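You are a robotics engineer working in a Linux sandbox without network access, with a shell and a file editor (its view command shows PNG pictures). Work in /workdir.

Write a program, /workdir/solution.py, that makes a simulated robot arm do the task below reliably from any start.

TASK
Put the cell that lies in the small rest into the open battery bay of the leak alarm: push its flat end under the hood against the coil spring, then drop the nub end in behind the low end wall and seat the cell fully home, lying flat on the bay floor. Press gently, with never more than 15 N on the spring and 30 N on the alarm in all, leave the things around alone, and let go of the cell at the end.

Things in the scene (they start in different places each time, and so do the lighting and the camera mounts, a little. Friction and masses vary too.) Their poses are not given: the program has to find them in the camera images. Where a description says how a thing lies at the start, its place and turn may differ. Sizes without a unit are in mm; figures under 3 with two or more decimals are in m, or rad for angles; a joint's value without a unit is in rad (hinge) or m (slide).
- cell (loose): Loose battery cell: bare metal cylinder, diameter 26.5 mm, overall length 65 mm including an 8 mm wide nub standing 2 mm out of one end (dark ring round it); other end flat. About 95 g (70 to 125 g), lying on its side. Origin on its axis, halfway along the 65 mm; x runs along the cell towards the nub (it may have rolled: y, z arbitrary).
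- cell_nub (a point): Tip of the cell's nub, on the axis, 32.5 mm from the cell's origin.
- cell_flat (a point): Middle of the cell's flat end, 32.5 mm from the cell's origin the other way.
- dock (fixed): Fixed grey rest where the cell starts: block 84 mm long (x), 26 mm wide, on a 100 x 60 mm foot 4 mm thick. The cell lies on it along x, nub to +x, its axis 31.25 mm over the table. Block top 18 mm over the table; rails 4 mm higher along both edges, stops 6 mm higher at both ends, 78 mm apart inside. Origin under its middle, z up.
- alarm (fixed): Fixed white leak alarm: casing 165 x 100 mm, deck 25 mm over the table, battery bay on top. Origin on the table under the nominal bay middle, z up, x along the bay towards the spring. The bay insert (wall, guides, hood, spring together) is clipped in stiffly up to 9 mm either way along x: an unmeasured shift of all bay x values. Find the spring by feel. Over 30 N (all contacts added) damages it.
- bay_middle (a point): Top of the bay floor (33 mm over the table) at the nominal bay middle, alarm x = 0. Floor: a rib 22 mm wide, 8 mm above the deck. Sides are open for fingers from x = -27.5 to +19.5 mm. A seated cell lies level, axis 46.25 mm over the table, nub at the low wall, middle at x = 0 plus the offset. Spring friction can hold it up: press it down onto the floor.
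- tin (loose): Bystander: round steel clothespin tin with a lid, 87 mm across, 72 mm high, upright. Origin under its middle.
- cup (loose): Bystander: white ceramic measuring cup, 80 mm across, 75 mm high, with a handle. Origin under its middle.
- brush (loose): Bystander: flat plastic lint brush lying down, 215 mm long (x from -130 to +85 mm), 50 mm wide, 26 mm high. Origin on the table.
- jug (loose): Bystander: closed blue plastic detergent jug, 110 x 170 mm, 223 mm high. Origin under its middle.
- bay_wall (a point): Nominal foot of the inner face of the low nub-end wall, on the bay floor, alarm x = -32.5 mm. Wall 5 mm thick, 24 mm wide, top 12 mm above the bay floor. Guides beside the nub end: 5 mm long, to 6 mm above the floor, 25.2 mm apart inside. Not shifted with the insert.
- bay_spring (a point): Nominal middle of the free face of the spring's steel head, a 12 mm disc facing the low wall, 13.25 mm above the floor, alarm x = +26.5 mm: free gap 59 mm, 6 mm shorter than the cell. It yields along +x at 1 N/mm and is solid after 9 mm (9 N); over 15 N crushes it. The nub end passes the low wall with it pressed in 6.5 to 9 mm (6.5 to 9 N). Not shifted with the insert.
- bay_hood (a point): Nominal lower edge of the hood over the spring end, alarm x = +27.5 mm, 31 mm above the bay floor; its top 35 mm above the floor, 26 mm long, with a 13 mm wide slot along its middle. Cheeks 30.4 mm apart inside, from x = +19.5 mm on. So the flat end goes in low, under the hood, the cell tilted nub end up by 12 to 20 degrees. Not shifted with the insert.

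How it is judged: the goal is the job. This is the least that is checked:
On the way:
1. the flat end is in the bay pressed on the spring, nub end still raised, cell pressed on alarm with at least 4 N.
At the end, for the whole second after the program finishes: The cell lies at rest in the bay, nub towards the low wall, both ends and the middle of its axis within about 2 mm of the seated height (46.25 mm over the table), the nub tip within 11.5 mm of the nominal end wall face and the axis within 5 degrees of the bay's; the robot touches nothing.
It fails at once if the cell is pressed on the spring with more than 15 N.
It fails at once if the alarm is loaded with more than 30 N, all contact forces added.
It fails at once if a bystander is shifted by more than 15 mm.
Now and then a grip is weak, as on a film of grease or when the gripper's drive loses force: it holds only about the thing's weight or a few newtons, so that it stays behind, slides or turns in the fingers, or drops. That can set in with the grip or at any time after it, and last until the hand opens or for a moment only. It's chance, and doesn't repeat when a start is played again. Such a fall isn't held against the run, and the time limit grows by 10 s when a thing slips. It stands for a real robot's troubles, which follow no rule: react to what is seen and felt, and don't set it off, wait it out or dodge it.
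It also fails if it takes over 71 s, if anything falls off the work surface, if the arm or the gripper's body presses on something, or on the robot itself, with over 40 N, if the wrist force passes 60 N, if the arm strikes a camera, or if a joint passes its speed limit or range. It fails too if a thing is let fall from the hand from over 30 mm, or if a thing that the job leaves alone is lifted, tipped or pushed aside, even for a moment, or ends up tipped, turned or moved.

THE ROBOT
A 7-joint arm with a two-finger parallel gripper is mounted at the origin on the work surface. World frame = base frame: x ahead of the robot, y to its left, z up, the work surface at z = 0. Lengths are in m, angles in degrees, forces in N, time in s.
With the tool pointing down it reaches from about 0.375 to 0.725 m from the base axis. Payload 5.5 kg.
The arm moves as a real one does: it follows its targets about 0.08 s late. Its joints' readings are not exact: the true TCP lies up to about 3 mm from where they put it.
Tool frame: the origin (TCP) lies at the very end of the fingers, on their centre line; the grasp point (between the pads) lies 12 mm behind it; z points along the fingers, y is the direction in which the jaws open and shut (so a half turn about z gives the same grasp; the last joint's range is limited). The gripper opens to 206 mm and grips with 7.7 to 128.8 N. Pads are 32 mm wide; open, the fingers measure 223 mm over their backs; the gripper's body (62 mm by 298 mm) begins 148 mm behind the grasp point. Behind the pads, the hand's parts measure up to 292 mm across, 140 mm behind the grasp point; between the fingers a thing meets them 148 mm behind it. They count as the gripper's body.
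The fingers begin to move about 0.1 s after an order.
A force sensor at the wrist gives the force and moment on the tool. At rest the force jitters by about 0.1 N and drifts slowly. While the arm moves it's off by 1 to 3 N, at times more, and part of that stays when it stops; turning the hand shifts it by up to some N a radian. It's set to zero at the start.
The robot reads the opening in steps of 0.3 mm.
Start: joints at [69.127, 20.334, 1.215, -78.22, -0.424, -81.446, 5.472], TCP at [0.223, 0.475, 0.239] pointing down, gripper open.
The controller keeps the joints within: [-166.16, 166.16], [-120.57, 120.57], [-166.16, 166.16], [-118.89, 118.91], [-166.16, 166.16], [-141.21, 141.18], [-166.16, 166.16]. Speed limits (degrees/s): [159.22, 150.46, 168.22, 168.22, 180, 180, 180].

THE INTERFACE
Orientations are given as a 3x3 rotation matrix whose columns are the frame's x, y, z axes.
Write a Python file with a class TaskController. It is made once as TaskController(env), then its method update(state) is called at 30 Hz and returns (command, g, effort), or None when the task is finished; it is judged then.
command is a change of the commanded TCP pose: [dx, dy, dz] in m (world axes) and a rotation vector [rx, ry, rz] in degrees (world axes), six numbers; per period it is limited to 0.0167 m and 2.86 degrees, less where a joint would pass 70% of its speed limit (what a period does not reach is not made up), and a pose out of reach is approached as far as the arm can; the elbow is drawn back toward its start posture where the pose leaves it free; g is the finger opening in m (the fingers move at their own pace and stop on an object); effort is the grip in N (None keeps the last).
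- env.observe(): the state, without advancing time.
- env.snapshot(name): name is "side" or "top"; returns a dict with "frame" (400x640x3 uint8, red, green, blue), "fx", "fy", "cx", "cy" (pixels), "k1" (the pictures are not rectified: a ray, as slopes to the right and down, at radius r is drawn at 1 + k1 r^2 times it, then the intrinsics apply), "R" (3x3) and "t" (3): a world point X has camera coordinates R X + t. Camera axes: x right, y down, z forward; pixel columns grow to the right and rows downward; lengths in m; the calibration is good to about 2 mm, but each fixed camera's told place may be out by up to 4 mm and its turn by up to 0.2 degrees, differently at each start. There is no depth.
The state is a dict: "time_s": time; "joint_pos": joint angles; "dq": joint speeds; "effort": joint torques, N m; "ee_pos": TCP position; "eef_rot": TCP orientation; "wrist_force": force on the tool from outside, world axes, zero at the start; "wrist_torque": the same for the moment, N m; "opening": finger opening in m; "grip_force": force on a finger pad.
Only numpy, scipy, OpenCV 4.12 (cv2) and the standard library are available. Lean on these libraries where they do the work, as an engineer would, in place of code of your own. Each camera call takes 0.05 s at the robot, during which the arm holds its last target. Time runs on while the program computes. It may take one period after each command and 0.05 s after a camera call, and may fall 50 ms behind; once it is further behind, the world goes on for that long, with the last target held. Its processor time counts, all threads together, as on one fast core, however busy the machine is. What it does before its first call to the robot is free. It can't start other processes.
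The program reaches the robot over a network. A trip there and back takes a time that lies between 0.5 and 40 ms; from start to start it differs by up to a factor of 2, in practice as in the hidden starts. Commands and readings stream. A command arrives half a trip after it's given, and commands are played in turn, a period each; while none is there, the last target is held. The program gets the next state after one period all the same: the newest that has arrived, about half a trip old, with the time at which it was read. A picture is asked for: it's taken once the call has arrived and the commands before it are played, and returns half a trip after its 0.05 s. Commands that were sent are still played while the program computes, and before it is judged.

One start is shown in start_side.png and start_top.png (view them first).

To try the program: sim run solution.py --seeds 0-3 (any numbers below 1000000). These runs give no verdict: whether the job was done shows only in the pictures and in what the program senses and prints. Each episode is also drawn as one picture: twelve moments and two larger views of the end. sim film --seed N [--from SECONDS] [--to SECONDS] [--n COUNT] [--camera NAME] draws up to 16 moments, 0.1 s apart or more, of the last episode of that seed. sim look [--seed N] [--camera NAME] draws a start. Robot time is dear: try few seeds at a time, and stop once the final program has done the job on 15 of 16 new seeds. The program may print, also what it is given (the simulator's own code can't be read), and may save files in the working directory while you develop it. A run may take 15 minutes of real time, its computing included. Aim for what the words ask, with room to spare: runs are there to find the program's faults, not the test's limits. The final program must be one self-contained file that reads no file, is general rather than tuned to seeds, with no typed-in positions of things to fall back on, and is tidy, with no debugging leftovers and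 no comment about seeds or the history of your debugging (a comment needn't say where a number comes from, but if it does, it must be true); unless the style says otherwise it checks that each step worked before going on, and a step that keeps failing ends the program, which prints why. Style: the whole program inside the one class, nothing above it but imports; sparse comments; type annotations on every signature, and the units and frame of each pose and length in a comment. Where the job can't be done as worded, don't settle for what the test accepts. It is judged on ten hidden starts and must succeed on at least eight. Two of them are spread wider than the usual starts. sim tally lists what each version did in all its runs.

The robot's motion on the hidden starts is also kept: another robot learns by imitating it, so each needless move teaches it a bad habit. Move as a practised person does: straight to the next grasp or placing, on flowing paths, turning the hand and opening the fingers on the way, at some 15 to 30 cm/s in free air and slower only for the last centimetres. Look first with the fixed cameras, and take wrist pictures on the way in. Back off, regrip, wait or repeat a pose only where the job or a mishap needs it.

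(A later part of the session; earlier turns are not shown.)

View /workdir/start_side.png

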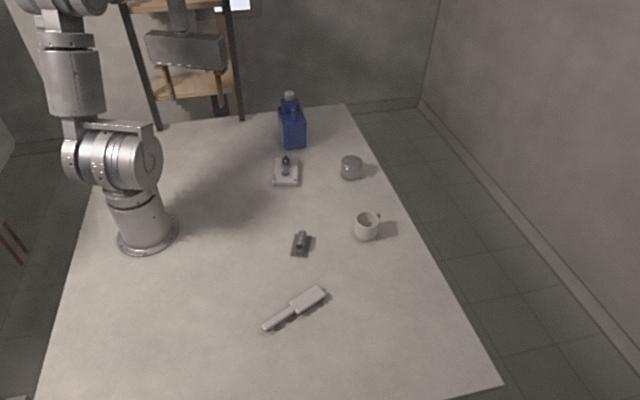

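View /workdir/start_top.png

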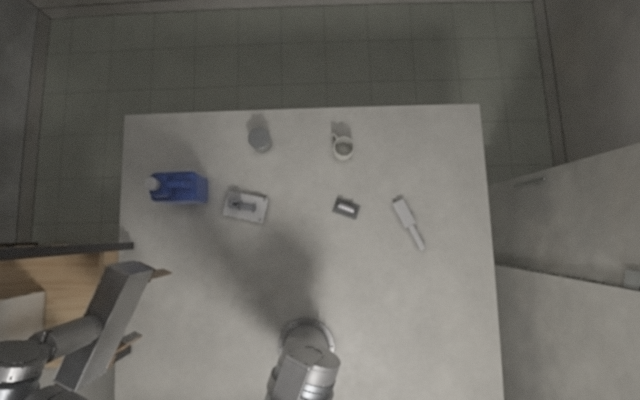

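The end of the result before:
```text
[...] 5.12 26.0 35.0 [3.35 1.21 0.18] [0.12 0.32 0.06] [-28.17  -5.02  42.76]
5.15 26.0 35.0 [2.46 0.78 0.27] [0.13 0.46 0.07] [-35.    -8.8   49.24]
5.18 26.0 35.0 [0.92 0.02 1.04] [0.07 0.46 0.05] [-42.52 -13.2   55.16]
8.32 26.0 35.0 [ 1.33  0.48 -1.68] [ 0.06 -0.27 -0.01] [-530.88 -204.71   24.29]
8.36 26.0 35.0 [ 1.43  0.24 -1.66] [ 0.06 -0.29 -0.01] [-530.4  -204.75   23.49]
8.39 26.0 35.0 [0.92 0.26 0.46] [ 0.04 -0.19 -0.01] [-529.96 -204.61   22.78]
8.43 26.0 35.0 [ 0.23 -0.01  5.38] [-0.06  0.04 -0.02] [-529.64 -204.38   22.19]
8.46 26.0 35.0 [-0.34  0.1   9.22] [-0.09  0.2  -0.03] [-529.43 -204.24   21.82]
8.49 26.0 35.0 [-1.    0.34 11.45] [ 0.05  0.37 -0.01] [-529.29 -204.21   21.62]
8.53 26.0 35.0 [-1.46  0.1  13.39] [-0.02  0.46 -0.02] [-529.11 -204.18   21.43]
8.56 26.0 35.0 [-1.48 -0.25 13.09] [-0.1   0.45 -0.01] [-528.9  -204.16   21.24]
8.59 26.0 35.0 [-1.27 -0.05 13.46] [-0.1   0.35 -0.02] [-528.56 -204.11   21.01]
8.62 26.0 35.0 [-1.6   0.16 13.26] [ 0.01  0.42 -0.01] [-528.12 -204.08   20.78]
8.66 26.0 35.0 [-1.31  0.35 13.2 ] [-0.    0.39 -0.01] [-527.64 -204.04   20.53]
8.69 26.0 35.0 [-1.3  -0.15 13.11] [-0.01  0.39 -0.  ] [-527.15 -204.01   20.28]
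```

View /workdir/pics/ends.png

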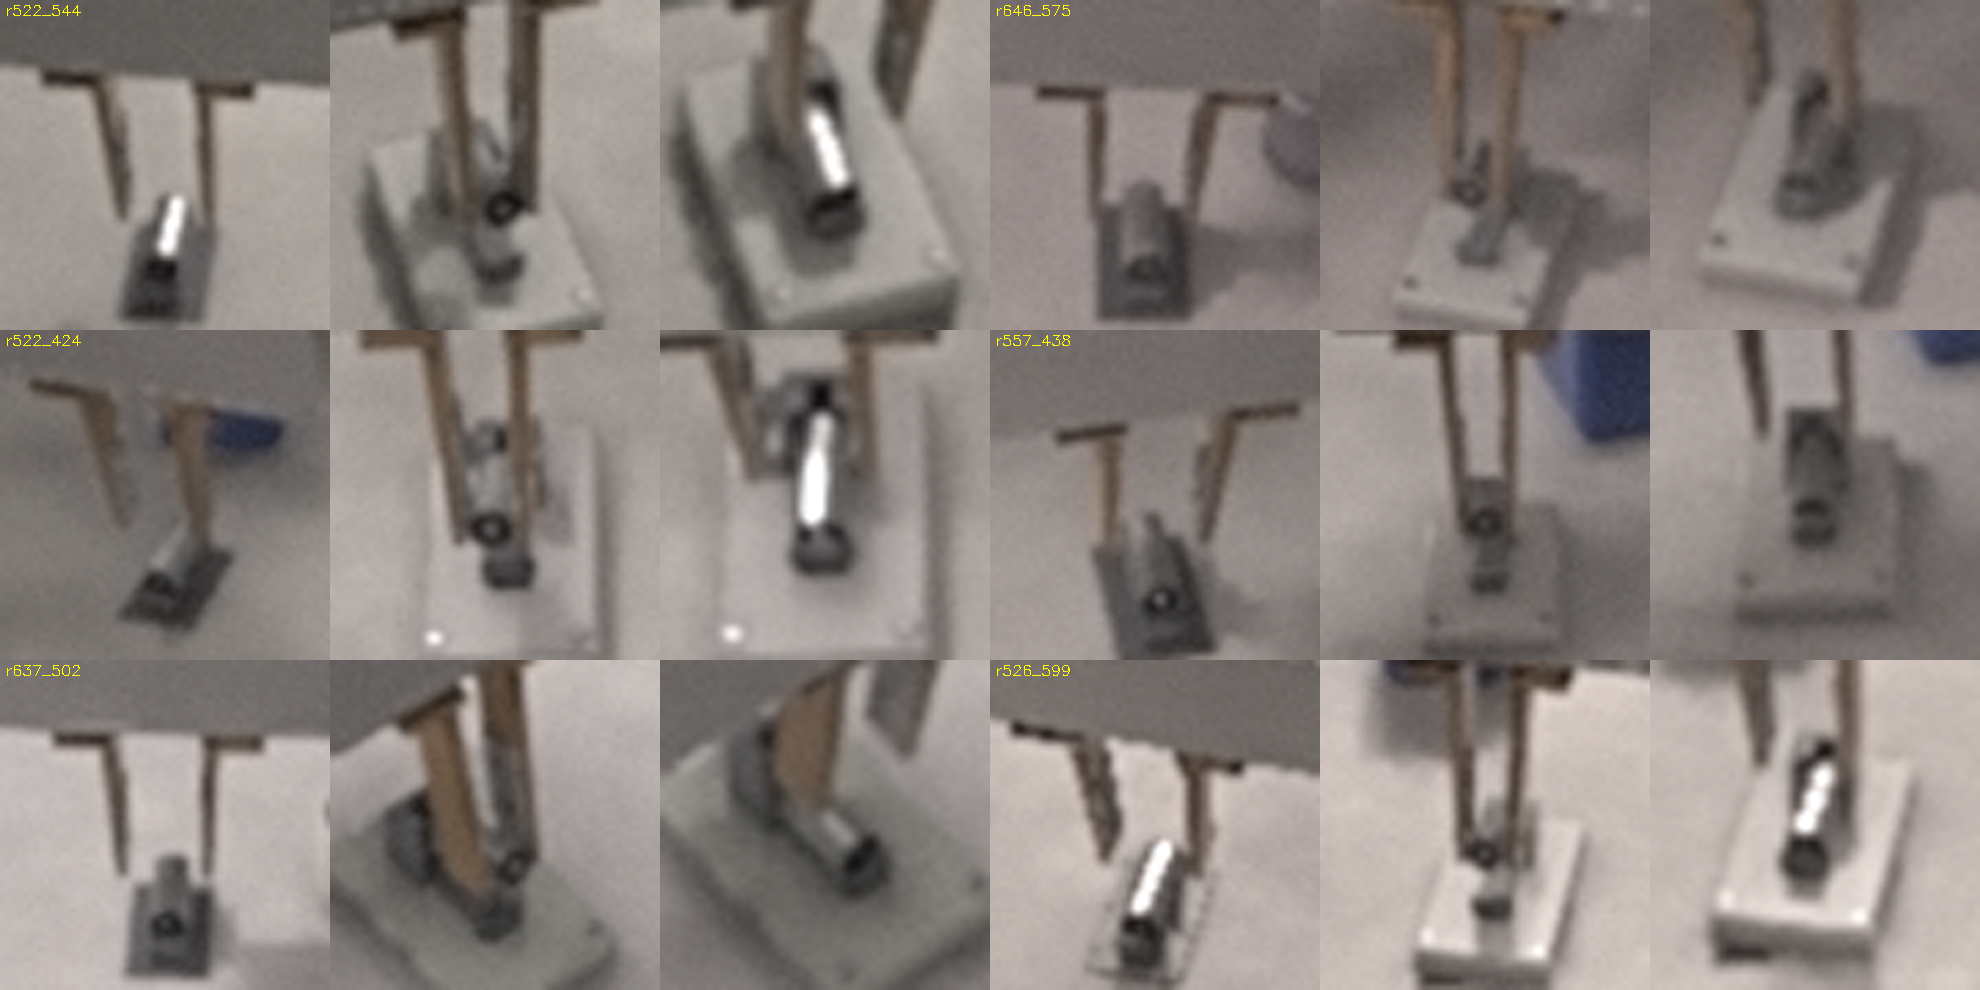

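```bash
cd /workdir; python3 - <<'E'
s=open('solution.py').read()
s=s[:s.index("    def survey(self)")]
s+='''    def survey(self) -> None:
        """Find the cell's middle and the bay floor's middle (world, m) as the side camera places them.

        Both frames have z up and x towards the flat end or the spring. Which end is flat is checked in the hand."""
        self.top, self.side = self.env.snapshot("top"), self.env.snapshot("side")
        dock_xy, dock_yaw = self.search(0.012, [(-50, 50, 30, -1), (-30, 30, 9, 0.6)], None)
        xy, yaw = self.search(0.033, [(-93, 93, 60, -0.5), (-83, 83, 50, 0.55), (-48, 48, 15, -1)], dock_xy)
        alarm = self.locate(self.alarm_parts, xy, [yaw, yaw - 180], None)
        dock = self.locate(self.dock_parts, dock_xy, [dock_yaw], alarm[2:4] - alarm[:2])
        self.cell_rot, self.bay_rot = self.turn("z", dock[4]), self.turn("z", alarm[4])
        self.cell_seen = (np.r_[dock[2:4], 31.25] + dock[5] * self.cell_rot[:, 0]) / 1000
        self.bay_seen = (np.r_[alarm[2:4], 33] + alarm[5] * self.bay_rot[:, 0]) / 1000
        self.docked = self.cell_seen, self.cell_rot
        if self.cell_rot[:, 0] @ self.bay_rot[:, 0] < -0.7:
            self.cell_rot = self.turn("z", 180) @ self.cell_rot
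        self.light = alarm[6:]
        self.apart = (dock[2:4] - dock[:2] + alarm[2:4] - alarm[:2]) / 2  # side less top camera, world xy, mm
        self.offset = np.r_[self.apart / 2000, 0]

    def sight_hand(self, holding: bool) -> dict:
        """Update offset (world, m): where the side camera sees the hand, less where the joints put it."""
        def scene(values: np.ndarray, _: int) -> tuple:
            return parts, rot, pos + np.r_[values / 1000, 0], None

        before, camera = self.state, self.env.snapshot("side")
        self.state = self.env.observe()
        rot, pos = self.state["eef_rot"], (before["ee_pos"] + self.state["ee_pos"]) / 2
        parts = self.hand_parts(self.state["opening"])
        if holding:
            parts.append(self.cell_part(1, self.held_pos * 1000, self.held_rot))
        view = self.View(camera, parts, rot, pos + self.offset, self.side["frame"], 5)
        upper = view.draw([self.box("body", 0, (-31, 31), (-160, 160), (-300, -192))], rot, pos + self.offset, None)
        keep = upper[::view.FINE, ::view.FINE].ravel()[view.used] == 0
        view.used, view.weight = view.used[keep], view.weight[keep]
        values, misfit = self.refine([view], scene, self.offset[:2] * 1000, np.array([1.5, 2.0]), [[0, 1]], 7,
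                                     np.full(2, 10.0))
        if misfit < 0.55:
            self.offset = np.r_[values / 1000, 0]
        return camera

    def nub_is_wrong(self, camera: dict) -> bool:
        return False

    def changed_spot(self, cameras: list) -> np.ndarray | None:
        """World xy (m) where both pictures differ most from the first ones, apart from the dock."""
        score = 1.0
        for now, first in zip(cameras, (self.top, self.side)):
            change = np.log((now["frame"].mean(2) + 10) / (first["frame"].mean(2) + 10)).astype(np.float32)
            change = np.abs(cv2.GaussianBlur(change, (0, 0), 1) - cv2.GaussianBlur(change, (0, 0), 8))
            plan, grid = self.plan_view(now, change, 0.022)
            score = score * np.sqrt(cv2.GaussianBlur(plan, (0, 0), 4))
        reach = np.linalg.norm(grid, axis=2)
        score[(reach < 0.3) | (np.linalg.norm(grid - self.first_pos[:2], axis=2) < 0.2)] = 0
        peaks = score * (score == cv2.dilate(score, np.ones((9, 9))))
        peaks[np.linalg.norm(grid - self.docked[0][:2], axis=2) < 0.028] = 0
        return grid[np.unravel_index(peaks.argmax(), peaks.shape)] if peaks.max() > 0.025 else None

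    def fit_loose_cell(self, cameras: list, xy: np.ndarray) -> None:
        """Set the cell's frame from a fit near xy (world, m), keeping the flat end on the side where it last was."""
        def scene(values: np.ndarray, k: int) -> tuple:
            place = values[:2] - (self.apart + values[3:]) * (k == 0)
            return parts, self.turn("z", values[2]), np.r_[place / 1000, ground], self.light

        x, y = 1000 * np.abs((xy - self.bay_seen[:2]) @ self.bay_rot[:2, :2])
        ground = 0.033 if x < 40 and y < 12 else 0.025 if x < 85 and y < 50 else 0.0
        parts = [self.cell_part(0, np.array([0, 0, 13.25]), np.eye(3))]
        steps, spread, tries = np.array([2, 2.5, 4, 1.5, 1.5]), np.array([15, 15, 40, 1.5, 1.5]), []
        bound = [self.box("cell", 0, (-34, 34), (-34, 34), (0, 26))]
        views = [self.View(camera, bound + parts, np.eye(3), np.r_[xy, ground], first["frame"], 5)
                 for camera, first in zip(cameras, (self.top, self.side))]
        for view in views:
            view.relabel(parts)
        for yaw in range(0, 180, 30):
            guess = np.r_[xy * 1000, yaw, 0, 0]
            tries.append(self.refine(views, scene, guess, steps, [[0, 1, 2], [0, 1, 2]], 5, spread))
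        values = tries[np.argmin([misfit for _, misfit in tries])][0]
        values = self.refine(views, scene, values, steps, [[0, 1, 2, 3, 4], [0, 1, 2]], 6, spread)[0]
        self.cell_seen = np.r_[values[:2] / 1000, ground + 0.01325]
        self.keep_heading(self.turn("z", values[2]))

    def keep_heading(self, rot: np.ndarray) -> None:
        self.cell_rot = rot if rot[:, 0] @ self.cell_rot[:, 0] > 0 else self.turn("z", 180) @ rot

    # Motion. self.pos (m) and self.rot are the TCP pose wanted, in the world; every yield is one period.

    def update(self, state: dict) -> tuple[np.ndarray, float, float] | None:
        self.state = state
        self.forces.append(np.r_[state["wrist_force"], state["wrist_torque"]])
        try:
            next(self.job)
        except StopIteration:
            return None
        except self.Failure as failure:
            print(f"Stopped: {failure}.")
            return None
        # The joints stick by some mm at the TCP, so slow moves steer on the gap to the target of 0.11 s ago.
        self.trail.append((self.pos, self.rot))
        error = sum(share * np.r_[pos - state["ee_pos"], Rotation.from_matrix(rot @ state["eef_rot"].T).as_rotvec()]
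                    for share, (pos, rot) in zip((0.3, 0.7), self.trail))
        speed = np.linalg.norm(self.trail[-1][0] - self.trail[0][0]) / (4 * self.PERIOD)
        slow = np.interp(speed, (0.02, 0.1), (1, 0))
        error = slow * np.clip(error, -self.TRIM / 2, self.TRIM / 2)
        self.trim = np.clip(self.trim * (0.96 + 0.04 * slow) + 0.075 * slow * error, -self.TRIM, self.TRIM)
        steer = self.trim + 0.35 * error
        pos, rot = self.pos + steer[:3], Rotation.from_rotvec(steer[3:]).as_matrix() @ self.rot
        command = np.r_[pos - self.sent_pos, Rotation.from_matrix(rot @ self.sent_rot.T).as_rotvec(degrees=True)]
        self.sent_pos, self.sent_rot = pos, rot
        return command, self.opening, self.effort

    def wait(self, seconds: float) -> Generator:
        for _ in range(round(seconds / self.PERIOD)):
            yield

    @staticmethod
    def wrist_angle(pos: np.ndarray, heading: np.ndarray) -> float:
        """Roughly the last joint's angle (rad) with the TCP at pos (world, m) and tool x along heading."""
        return float(np.angle(complex(*pos[:2]) / complex(*heading[:2])))

    def glide(self, points: list, rot: np.ndarray, speed: float = 0.3, turning: tuple = (0.0, 1.0)) -> Generator:
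        """Smooth TCP path guided by the points (world, m) at up to speed (m/s), turning over that share of the time."""
        guide = np.array([self.pos, *points])
        degree = min(3, len(points))
        knots = np.r_[[0] * degree, np.linspace(0, 1, len(guide) - degree + 1), [1] * degree]
        path = BSpline(knots, guide, degree)(np.linspace(0, 1, 200))
        run = np.r_[0, np.cumsum(np.linalg.norm(np.diff(path, axis=0), axis=1))]
        # The yaw goes the way round that keeps the last joint in range; the rest of the turn is the hand's lean.
        start = self.rot
        yaw = (self.wrist_angle(guide[0], start[:, 0]) - self.wrist_angle(guide[-1], rot[:, 0])
               + self.wrist_angle(guide[-1], guide[0]))
        lean = Rotation.from_matrix(start.T @ self.turn("z", -np.degrees(yaw)) @ rot).as_rotvec()
        angle = np.degrees(np.hypot(yaw, np.linalg.norm(lean)))
        seconds = max(run[-1] / speed + 0.55 * min(1.0, run[-1] / 0.05), np.sqrt(run[-1] * 10),
                      angle / 48 / (turning[1] - turning[0]), 0.2)
        count = int(np.ceil(seconds / self.PERIOD))
        time = np.arange(1, count + 1) / count
        ramp = np.minimum(time * max(seconds / 0.45, 2.3), (1 - time + 0.5 / count) * max(seconds / 0.7, 1.7))
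        pace = np.sin(np.pi / 2 * np.minimum(ramp, 1)) ** 2
        turned = np.sin(np.pi / 2 * np.interp(time, turning, (0, 1))) ** 2
        for gone, share in zip(np.cumsum(pace) / pace.sum() * run[-1], turned):
            self.pos = np.array([np.interp(gone, run, axis) for axis in path.T])
            self.rot = self.turn("z", np.degrees(yaw * share)) @ start @ Rotation.from_rotvec(lean * share).as_matrix()
            yield

    def over(self, goal: np.ndarray, level: float) -> list:
        """Guide points (world, m) that lead to goal at about the height level (m), clear of the robot's base."""
        points = [np.r_[self.pos[:2], level - 0.02]] if self.pos[2] < level - 0.03 else []
        least = min(0.48, np.linalg.norm(self.pos[:2]), np.linalg.norm(goal[:2]))
        for share in (0.33, 0.67):
            xy = self.pos[:2] + share * (goal - self.pos)[:2]
            points.append(np.r_[xy * max(1.0, least / np.linalg.norm(xy)), level])
        if goal[2] < level - 0.02:
            points.append(np.r_[goal[:2], min(level, goal[2] + 0.07)])
        return points + [goal]

    def holding(self) -> bool:
        return 0.023 < self.state["opening"] < 0.03

    def while_holding(self, motion: Generator) -> Generator:
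        """Play the motion; if the cell leaves the fingers, brake and return False."""
        for _ in motion:
            yield
            if not self.holding():
                step = self.trail[-1][0] - self.trail[-2][0]
                for k in range(1, 7):
                    self.pos = self.pos + step * 0.7 ** k
                    yield
                return False
        return True

    def tare(self) -> None:
        self.zero = np.mean(list(self.forces)[-5:], 0)

    def felt(self, axes: np.ndarray, count: int = 2) -> np.ndarray:
        """Contact force on the tool (N) along the given axes, over the last count readings."""
        return (np.mean(list(self.forces)[-count:], 0) - self.zero)[:3] @ axes

    @staticmethod
    def beyond(value: Any, band: float) -> Any:
        return value - np.clip(value, -band, band)

    # The grip. held_pos (m) and held_rot are the cell's frame in the tool frame. A place is the cell's pose in the
    # bay frame: the flat face's x at the spring head's top, its y, its gap over the floor (all mm), and the nub-up
    # tilt (degrees).

    def plan_grip(self, depth: float) -> None:
        """Fingertips depth (m) past the cell's axis, 5 mm towards the nub, the hand leaning away from the hood."""
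        lean = self.turn("y", -self.LEAN) @ np.diag([self.facing, -self.facing, -1.0])
        self.held_rot, self.held_pos = lean.T, lean.T @ [0.005, 0, 0] - [0, 0, depth]

    def hand_for(self, cell_pos: np.ndarray, cell_rot: np.ndarray) -> tuple[np.ndarray, np.ndarray]:
        """TCP pose that goes with that frame of the cell (both world, m)."""
        rot = cell_rot @ self.held_rot.T
        return cell_pos - rot @ self.held_pos, rot

    def cell_in_bay(self, place: np.ndarray) -> tuple[np.ndarray, np.ndarray]:
        """The cell's frame (world, m) at a place."""
        x, y, gap, tilt = place
        axes = self.turn("y", tilt)
        z = gap + 13.25 * axes[0, 0]
        flat = np.array([x - (19.25 - z) * np.tan(np.radians(tilt)), y, z])
        return self.bay_seen - self.offset + self.bay_rot @ (flat - 32.5 * axes[:, 0]) / 1000, self.bay_rot @ axes

    def place_at(self, pos: np.ndarray, rot: np.ndarray) -> np.ndarray:
        """The held cell's place for a TCP pose (world, m)."""
        along = rot @ self.held_rot[:, 0] @ self.bay_rot
        x, y, z = 1000 * (pos + rot @ self.held_pos - self.bay_seen + self.offset) @ self.bay_rot + 32.5 * along
        tilt = -np.arcsin(along[2])
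        return np.array([x + (19.25 - z) * np.tan(tilt), y, z - 13.25 * np.cos(tilt), np.degrees(tilt)])

    def measured_place(self) -> np.ndarray:
        return self.place_at(self.state["ee_pos"], self.state["eef_rot"])

    def steer_to_place(self) -> Generator:
        self.pos, self.rot = self.hand_for(*self.cell_in_bay(self.place))
        yield

    def shift_to(self, place: Any) -> Generator:
        self.place = np.array(place, float)
        pos, rot = self.hand_for(*self.cell_in_bay(self.place))
        yield from self.glide([pos], rot, 0.03)

    def close(self, cell: np.ndarray) -> Generator:
        """Shut the fingers softly on the cell, its middle at cell (world, m), giving way to what it rests on."""
        self.effort, firm = self.SOFT, 0
        for step in range(70):
            if step <= 5:
                self.tare()
            self.opening = max(0.018, self.opening - (0.002 if self.opening > 0.033 else 0.001))
            self.pos = self.pos + np.clip(4e-5 * self.beyond(self.felt(np.eye(3), 1), 0.8), -3e-4, 3e-4)
            firm += self.state["opening"] < 0.0272
            if firm > 1:
                self.effort = self.GRIP
            if firm > 5:
                break
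            yield
        self.opening = 0.018
        if self.holding():
            self.held_pos = (cell - self.state["ee_pos"]) @ self.state["eef_rot"] * [1, 0, 1]
        return self.holding()

    # Fetching the cell.

    def pick(self, level: float) -> Generator:
        """Go to the cell at the height level (world, m) and grip it; returns whether it is in the fingers."""
        def wrist_turn(facing: float) -> float:
            angles = np.array([self.wrist_angle(pos, facing * rot[:, 0]) for pos, rot in
                               ((self.pos, facing * self.rot), (self.cell_seen, self.cell_rot), (self.bay_seen, self.bay_rot))])
            return np.abs(np.diff(angles)).sum() + 100 * max(0.0, np.abs(angles[1:]).max() - np.radians(150))

        self.facing = min((1.0, -1.0), key=wrist_turn)
        self.plan_grip(min(0.009, self.cell_seen[2] - 0.0085))
        pos, rot = self.hand_for(self.cell_seen - self.offset, self.cell_rot)
        self.opening = 0.048
        yield from self.glide(self.over(pos + [0, 0, 0.045], level), rot, turning=(0, 0.92))
        yield from self.wait(0.17)
        self.tare()
        self.sight_hand(False)
        cell = self.cell_seen - self.offset
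        pos, rot = self.hand_for(cell, self.cell_rot)
        for _ in self.glide([pos + [0, 0, 0.02], pos], rot, 0.15):
            if self.felt(np.eye(3), 1)[2] > 7:
                self.pos = self.state["ee_pos"] + [0, 0, 0.001]
                break
            yield
        return self.pos[2] < pos[2] + 0.005 and (yield from self.close(cell))

    def carry(self) -> Generator:
        """Bring the cell, tilted, over the bay; returns whether it is still in the fingers."""
        hover, rot = self.hand_for(*self.cell_in_bay(np.array([-4, 0, 36, 24.0])))
        return ((yield from self.while_holding(self.glide(self.over(hover, 0.118), rot, turning=(0.12, 0.95))))
                and (yield from self.while_holding(self.wait(0.17))))

    def put_back(self) -> Generator:
        pos, rot = self.hand_for(self.cell_seen - self.offset, self.cell_rot)
        yield from self.glide(self.over(pos + [0, 0, 0.004], 0.118), rot, turning=(0, 0.75))
        self.opening = 0.04
        yield from self.wait(0.4)

    def look_for_cell(self) -> Generator:
        """Clear the cameras' view, and find where the cell has come to rest."""
        self.opening = 0.048
        yield from self.glide(self.over(self.first_pos, self.first_pos[2]), self.first_rot, turning=(0.2, 1))
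        last = None
        for _ in range(15):
            cameras = [self.env.snapshot("top"), self.env.snapshot("side")]
            xy = self.changed_spot(cameras)
            if xy is None:
                self.cell_seen = self.docked[0]
                self.keep_heading(self.docked[1])
                return
            if last is not None and np.linalg.norm(xy - last) < 0.001:
                break
            last = xy
            yield from self.wait(0.5)
        if not 0.33 < np.linalg.norm(xy) < 0.76:
            raise self.Failure("the cell has rolled out of reach")
        self.fit_loose_cell(cameras, xy)

    # Fitting the cell. Each step returns "done" or what went wrong.

    def lower(self) -> Generator:
        """Swoop down in front of the cheeks, gripping softly so that an early touch only turns the cell."""
        self.effort = self.SOFT
        ends = [[self.place_at(self.pos, self.rot), np.zeros(4), np.zeros(4)],
                [[13, 0, 4, 21.5], [12, 0, -3, -4], np.zeros(4)]]
        for self.place in BPoly.from_derivatives([0, 1.1], ends)(np.linspace(self.PERIOD, 1.1, 33)):
            if not self.holding():
                return "lost"
            if np.linalg.norm(self.felt(self.bay_rot)) > (3.5 if self.place[2] > 9 else 2.5):
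                return "bumped"
            yield from self.steer_to_place()
        if np.linalg.norm(self.felt(self.bay_rot, 5)) < 1.8:
            self.tare()
        return "done"

    def push(self, gap: float) -> Generator:
        """Slide in at gap (mm) over the floor until the spring (1 N/mm) is pressed in; self.spring is its free x (mm).

        The hand keeps turning meanwhile, which keeps the joints from sticking."""
        self.effort, place, lift = self.GRIP, self.place, 0.0
        free, touches, wedged = place[0], [], place[3] < 11
        for _ in range(180):
            force, x = self.felt(self.bay_rot), self.measured_place()[0]
            push, upward = -force[0], force[2] + 0.25 * force[0]
            if push < 1:
                free, touches = x, []
            elif abs(force[1]) < 2.5 and abs(upward) < 3 and (push > 6 or not wedged):
                touches.append(x - push)
            self.spring = np.median(touches[-8:]) if len(touches) > 2 else free - (6 if wedged else 1)
            if not self.holding():
                return "lost"
            if push > 11.5 or (push > x - free + 3.5 and not wedged):
                return "blocked"
            if push < x - free - 1.8 or x - push > 36:
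                return "slipped"
            if abs(upward) > 6 and not wedged:
                return "bumped"
            if push > 6 and x - self.spring > 6.6:
                return "done"
            place[0] += 0.12 if wedged else np.clip(0.3 * (self.spring + self.PRESS - place[0]), 0.03, 0.3) if push > 1 else 0.4
            place[1] += 0.05 * self.beyond(force[1], 1.0)
            lift = 0.05 * self.beyond(upward, 2.0)
            gap += lift
            place[2] += lift + np.clip(gap - lift - place[2], -0.1, 0.15)
            place[3] -= np.clip(0.1 * (place[3] - 12), 0, 0.135)
            yield from self.steer_to_place()
        return "blocked"

    def level(self) -> Generator:
        """Swing the nub end down behind the wall, keeping the spring pressed."""
        place, rate, drift = self.place, 0.12, 0.0
        for _ in range(200):
            force, x = self.felt(self.bay_rot), self.measured_place()[0]
            lack = x - self.spring + force[0]
            drift += 0.04 * (lack - drift)
            if not self.holding():
                return "lost"
            if self.effort == self.GRIP and (lack > 3 or lack - drift > 1.8):
                return "slipped"
            if place[3] <= 0:
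                return "done"
            if force[2] > 5 and place[3] < 8:
                self.effort = self.SOFT
            self.spring -= 0.15 * max(0.0, -force[0] - 10.5)
            place[0] += np.clip(self.spring + self.PRESS - place[0], -0.3, 0.15)
            place[1] += 0.05 * self.beyond(force[1], 1.0)
            place[2] += 0.03 * max(0.0, force[2] - 6) - 0.03 * (place[3] < 4)
            behind = x - self.spring < 6.5 and self.effort == self.GRIP
            rate = min(rate + 0.012, 0.12 if force[2] > 3.5 or behind else 0.33, 0.03 + np.sqrt(0.035 * place[3]))
            place[3] = max(0.0, place[3] - rate * (force[2] < 8))
            yield from self.steer_to_place()
        return "slipped"

    def seat(self) -> Generator:
        """Press down with a soft grip, in which the cell can turn until both ends lie on the floor."""
        self.effort, place = self.SOFT, self.place
        rest, top = np.clip(self.felt(self.bay_rot, 5)[2], -2, 1.5), self.measured_place()[2]
        for step in range(120):
            force, gap = self.felt(self.bay_rot, 1), self.measured_place()[2]
            if not self.holding():
                return "lost"
            if force[2] - rest > 6 and step > 3:
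                return "done" if gap < 2.5 else "slipped"
            if gap < -3.5:
                break
            place[1] += 0.05 * self.beyond(force[1], 1.0)
            place[2] -= 0.13 if gap > top - 0.15 and step < 14 and force[2] - rest < 2.5 else 0.07
            yield from self.steer_to_place()
        return "slipped"

    def sidestep(self) -> Generator:
        """Back off from a cheek's edge and move away from it; returns False if the stop was something else."""
        wrench = (self.forces[-1] - self.zero).reshape(2, 3) @ self.state["eef_rot"]
        (along, across, _), twist = wrench[0] * [self.facing, self.facing, 1], wrench[1, 2]
        side = -1000 * (0.036 * across - twist) / min(along, -1.0)  # where it touches: bay y from the axis, mm
        x, y, _, tilt = self.measured_place()
        found = abs(side) > 5
        yield from self.shift_to([x - 5, y, self.place[2], max(tilt, 17)])
        if found:
            yield from self.shift_to(self.place - [0, 2.5 * np.sign(side), 0, 0])
        return found

    def regrip(self, width: float) -> Generator:
        """Leave the cell lying in the bay, open the fingers to width (m) and take it anew; returns whether that worked."""
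        x, y, gap, tilt = self.measured_place()
        if tilt > 10:
            x = min(x - max(0.0, -self.felt(self.bay_rot)[0]), 26)
            rest = np.array([x, self.place[1], 0, np.interp(x, (0, 14, 26), (23, 16.3, 12.5))])
            self.effort, self.place = self.SOFT, np.array([self.place[0], rest[1], gap, tilt])
            while self.holding() and self.felt(self.bay_rot, 1)[2] < 5 and not np.allclose(self.place, rest):
                self.place += np.clip(rest - self.place, -0.25, 0.25)
                yield from self.steer_to_place()
        else:
            rest = np.array([32, self.place[1], 1, tilt])
        self.pos, self.rot, self.opening = self.state["ee_pos"], self.state["eef_rot"], width
        yield from self.wait(0.35)
        self.plan_grip(0.009)
        yield from self.shift_to(rest)
        if not (yield from self.close(self.cell_in_bay(rest)[0])):
            return False
        if tilt > 10:
            yield from self.shift_to([min(rest[0], 22), rest[1], self.GAP, rest[3] + 3])
            yield from self.wait(0.2)
            self.tare()
        return True

    def fit_cell(self) -> Generator:
        """From over the bay to seated; returns False if the cell has to be looked for."""
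        outcome, regrips = (yield from self.lower()), 0
        for _ in range(7):
            if outcome == "done":
                outcome = yield from self.push(self.GAP if self.place[3] > 11 else self.place[2])
            if outcome == "done":
                outcome = yield from self.level()
            if outcome == "done":
                outcome = yield from self.seat()
            if outcome == "done":
                return True
            print(f"In the bay: {outcome}.")
            if outcome == "lost" and self.place[2] > 20:
                return False
            if not (outcome == "blocked" and self.place[3] > 11 and (yield from self.sidestep())):
                regrips += 1
                if not (yield from self.regrip(0.031 + 0.004 * regrips)):
                    return False
            outcome = "done"
        raise self.Failure("the cell will not go into the bay")

    def let_go(self) -> Generator:
        self.pos, self.opening = self.state["ee_pos"], 0.042
        yield from self.wait(0.25)
        for _ in range(30):
            if self.state["opening"] > 0.034:
                break
            yield
        else:
            raise self.Failure("the fingers do not open")
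        yield from self.glide([self.pos - 0.06 * self.rot[:, 2]], self.rot)

    def run(self) -> Generator:
        self.pos = self.sent_pos = self.first_pos = self.state["ee_pos"]
        self.rot = self.sent_rot = self.first_rot = self.state["eef_rot"]
        self.trail.extend([(self.pos, self.rot)] * 5)
        self.survey()
        level, turned, looked = self.pos[2], False, True
        for _ in range(5):
            picked = yield from self.pick(level)
            taken_at = self.pos
            if picked and (yield from self.carry()):
                self.tare()
                if self.nub_is_wrong(self.sight_hand(True)) and not turned:
                    print("The cell is the wrong way round.")
                    yield from self.put_back()
                    self.cell_rot, turned, level = self.turn("z", 180) @ self.cell_rot, True, 0.09
                    continue
                if (yield from self.fit_cell()):
                    yield from self.let_go()
                    return
            print("The cell is not in the fingers.")
            if picked and looked and np.linalg.norm((self.pos - taken_at)[:2]) < 0.06:
                level, looked = self.pos[2], False
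            else:
                if picked:
                    self.cell_rot = self.rot @ self.held_rot
                yield from self.look_for_cell()
                level, looked = self.pos[2], True
        raise self.Failure("the cell keeps getting away")
'''
s=s.replace("LEAN = 12.0","LEAN = 13.0").replace("[0.003] * 3 + [0.008] * 3","[0.006] * 3 + [0.015] * 3")
s=s.replace("    TRIM =","    PRESS, GAP = 7.7, 2.3  # mm: the spring's compression, and the flat end's height over the floor\n    TRIM =")
s=s.replace('''            self.first, self.count = {}, 3  # labels 0, 1, 2: backdrop, shadow on the table, shadow on the first part
            for part in parts:
                if part.name not in self.first:
                    self.first[part.name] = self.count
                    self.count += len(part.faces)
            self.top_of_first = 2 + len(parts[0].faces)
''','''            self.first, self.count = {}, 3  # labels 0, 1, 2: backdrop, shadow on the table, shadow on the first part
            for part in parts:
                if part.name not in self.first:
                    self.first[part.name] = self.count
                    self.count += len(part.faces)
            self.top_of_first = 2 + len(parts[0].faces)
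''')
s=s.replace('''        bound = [self.box("cell", 0, (-34, 34), (-34, 34), (0, 26))]
        views = [self.View(camera, bound + parts, np.eye(3), np.r_[xy, ground], first["frame"], 5)
                 for camera, first in zip(cameras, (self.top, self.side))]
        for view in views:
            view.relabel(parts)
''','''        room = parts + [self.box("cell", 0, (-34, 34), (-34, 34), (0, 26))]
        views = [self.View(camera, room, np.eye(3), np.r_[xy, ground], first["frame"], 5)
                 for camera, first in zip(cameras, (self.top, self.side))]
''')
open('solution.py','w').write(s)
E
cat > dev/wrap.py <<'E'
import sys,pickle,os,numpy as np
sys.path.insert(0,'/workdir')
import solution
np.set_printoptions(precision=2,suppress=True,linewidth=200)
B=solution.TaskController
class TaskController(B):
    def __init__(s,env):
        super().__init__(env); s.log=[]; s.snaps=[]; s.tag=''; s.looks=[]; s.fits=[]
    def locate(s,*a):
        r=super().locate(*a); s.fits.append(r); return r
    def changed_spot(s,c):
        r=super().changed_spot(c); s.looks.append((c,r)); print('spot',r if r is None else r*1e3); return r
    def sight_hand(s,h):
        p=s.state['ee_pos']; c=super().sight_hand(h); st=s.state
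        s.snaps.append((c,st['eef_rot'],(p+st['ee_pos'])/2,st['opening'],h,s.held_pos,s.held_rot,s.offset)); print('sight',s.offset[:2]*1e3,'moved',(st['ee_pos']-p)*1e3); return c
    def alter(s,r): return r
    def update(s,st):
        r=super().update(st)
        s.log.append(dict(st,tag=s.tag,pos=s.pos,rot=s.rot,place=s.measured_place() if hasattr(s,'held_pos') else np.zeros(4),zero=getattr(s,'zero',np.zeros(6))[:3],g=s.opening,e=s.effort,trim=s.trim))
        if r is None:
            n=f'r{int(s.docked[0][0]*1e3)}_{int(s.bay_seen[0]*1e3)}'
            F=[(np.linalg.norm(l['wrist_force']-l['zero']),l['tag']) for l in s.log if l['tag'] in('lower','push','level','seat','let_go','sidestep','regrip','shift')]
            dips=[round(l['time_s'],2) for i,l in enumerate(s.log) if i>8 and l['grip_force']<.8*l['e'] and all(m['e']==l['e'] and .025<m['opening']<.027 and m['g']<.024 for m in s.log[i-8:i+1])]
            print('log',n,'maxF',F and (round(max(F)[0],1),max(F)[1]),'q7',np.abs([l['joint_pos'][6] for l in s.log]).max().round(),'dips',dips[:1],len(dips))
            pickle.dump(dict(log=s.log,snaps=s.snaps,top=s.top,side=s.side,bay_rot=s.bay_rot,cell_rot=s.docked[1],cell=s.docked[0],bay=s.bay_seen,looks=s.looks,fits=s.fits,end=[s.env.snapshot(n) for n in('top','side')]),open(f'/workdir/logs/{n}.pkl','wb'))
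            return r
        return s.alter(r)
def tagged(name):
    def f(s,*a):
        old=s.tag; s.tag=name; r=yield from getattr(B,name)(s,*a); s.tag=old
        if name in('push','seat','sidestep','regrip') or r in(False,'bumped','slipped','lost'):
            print(f"{s.state['time_s']:.2f}",name,r,s.measured_place(),'F',s.felt(s.bay_rot),'spring',round(getattr(s,'spring',0),1))
        return r
    return f
for n in 'pick close carry put_back look_for_cell lower push level seat sidestep regrip let_go'.split(): setattr(TaskController,n,tagged(n))
E
cat > dev/go.sh <<'E'
sim run $1 --seeds $2 | grep -v -E 'printed:|drawn, pic' | sed 's/(forces smoothed.*limit)//' | tee logs/last.txt
E
cp solution.py dev/v2.py; bash dev/go.sh dev/wrap.py 6-11
```

```text
seed 6: ran (17.27 s, 1.02 s of it while the program computed)
  peaks : {'wrist_N': 13.73, 'joint_speed': 0.39}
    sight [1.26 0.86] moved [-0.1  -0.35  0.92]
    sight [ 4.27 -1.09] moved [-0.23  0.27 -0.04]
    11.89 push done [33.87  0.15  2.24 13.74] F [-6.65  0.11 -0.07] spring 27.1
    14.66 seat done [34.92  0.   -0.61 -0.06] F [-7.12 -0.35  5.43] spring 27.1
    log r557_438 maxF (np.float64(14.1), 'let_go') q7 140.0 dips [] 0
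seed 7: ran (15.87 s, 0.83 s of it while the program computed)
  peaks : {'wrist_N': 10.59, 'joint_speed': 0.4}
    sight [-3.01  2.6 ] moved [-0.39 -0.36 -0.43]
    sight [-2.89  1.83] moved [1.36 0.64 1.11]
    10.25 push done [30.3   0.43  2.84 14.82] F [-6.53 -0.42  0.96] spring 23.6
    13.38 seat done [31.56 -0.28  0.19 -0.07] F [-8.29  0.57  7.2 ] spring 23.6
    log r472_588 maxF (np.float64(13.0), 'let_go') q7 101.0 dips [] 0
seed 8: ran (17.12 s, 0.78 s of it while the program computed)
  peaks : {'wrist_N': 13.19, 'joint_speed': 0.35}
    sight [-0.45 -7.27] moved [-0.63 -0.62  0.39]
    sight [ 0.05 -4.22] moved [-0.14  0.3   0.11]
    11.90 push done [38.69 -1.19  2.31 12.52] F [-6.69  0.58  1.79] spring 31.9
    14.63 seat done [39.78 -1.78 -0.57 -0.05] F [-8.15 -0.87  6.73] spring 31.9
    log r565_408 maxF (np.float64(17.2), 'let_go') q7 126.0 dips [] 0
seed 9: ran (15.65 s, 0.84 s of it while the program computed)
  peaks : {'wrist_N': 14.74, 'joint_speed': 0.23}
    sight [-4.73  2.5 ] moved [-0.56 -0.82 -0.23]
    sight [-4.54  2.19] moved [ 0.93  1.4  -0.6 ]
    10.37 push done [31.69 -0.5   2.79 14.31] F [-6.61 -0.69  2.64] spring 25.0
    13.17 seat done [33.55 -0.38 -0.07 -0.13] F [-8.15 -0.66  5.88] spring 25.0
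    log r465_465 maxF (np.float64(17.4), 'let_go') q7 63.0 dips [] 0
seed 10: ran (16.87 s, 0.55 s of it while the program computed)
  peaks : {'wrist_N': 13.44, 'joint_speed': 0.42}
    sight [-1.88  5.58] moved [-0.87 -0.49  0.47]
    sight [0.13 6.17] moved [ 0.46  1.1  -0.26]
    11.47 push done [32.19  0.01  2.28 14.29] F [-6.55 -0.07  1.3 ] spring 25.5
    14.38 seat done [33.56 -0.5  -0.38 -0.08] F [-7.44 -0.17  5.16] spring 25.5
    log r451_557 maxF (np.float64(15.2), 'let_go') q7 138.0 dips [] 0
seed 11: ran (17.32 s, 0.57 s of it while the program computed)
  peaks : {'wrist_N': 12.39, 'joint_speed': 0.27}
    sight [-0.07  2.04] moved [-0.1  -0.54 -0.54]
    sight [1.8  6.05] moved [ 0.13 -0.35  0.11]
    11.69 push done [39.83 -0.04  2.27 12.43] F [-6.36  0.35  0.37] spring 33.1
    14.82 seat done [40.48  0.5  -1.13 -0.03] F [-8.22  0.14  5.18] spring 33.1
    log r592_588 maxF (np.float64(14.7), 'let_go') q7 73.0 dips [] 0
6 run
```

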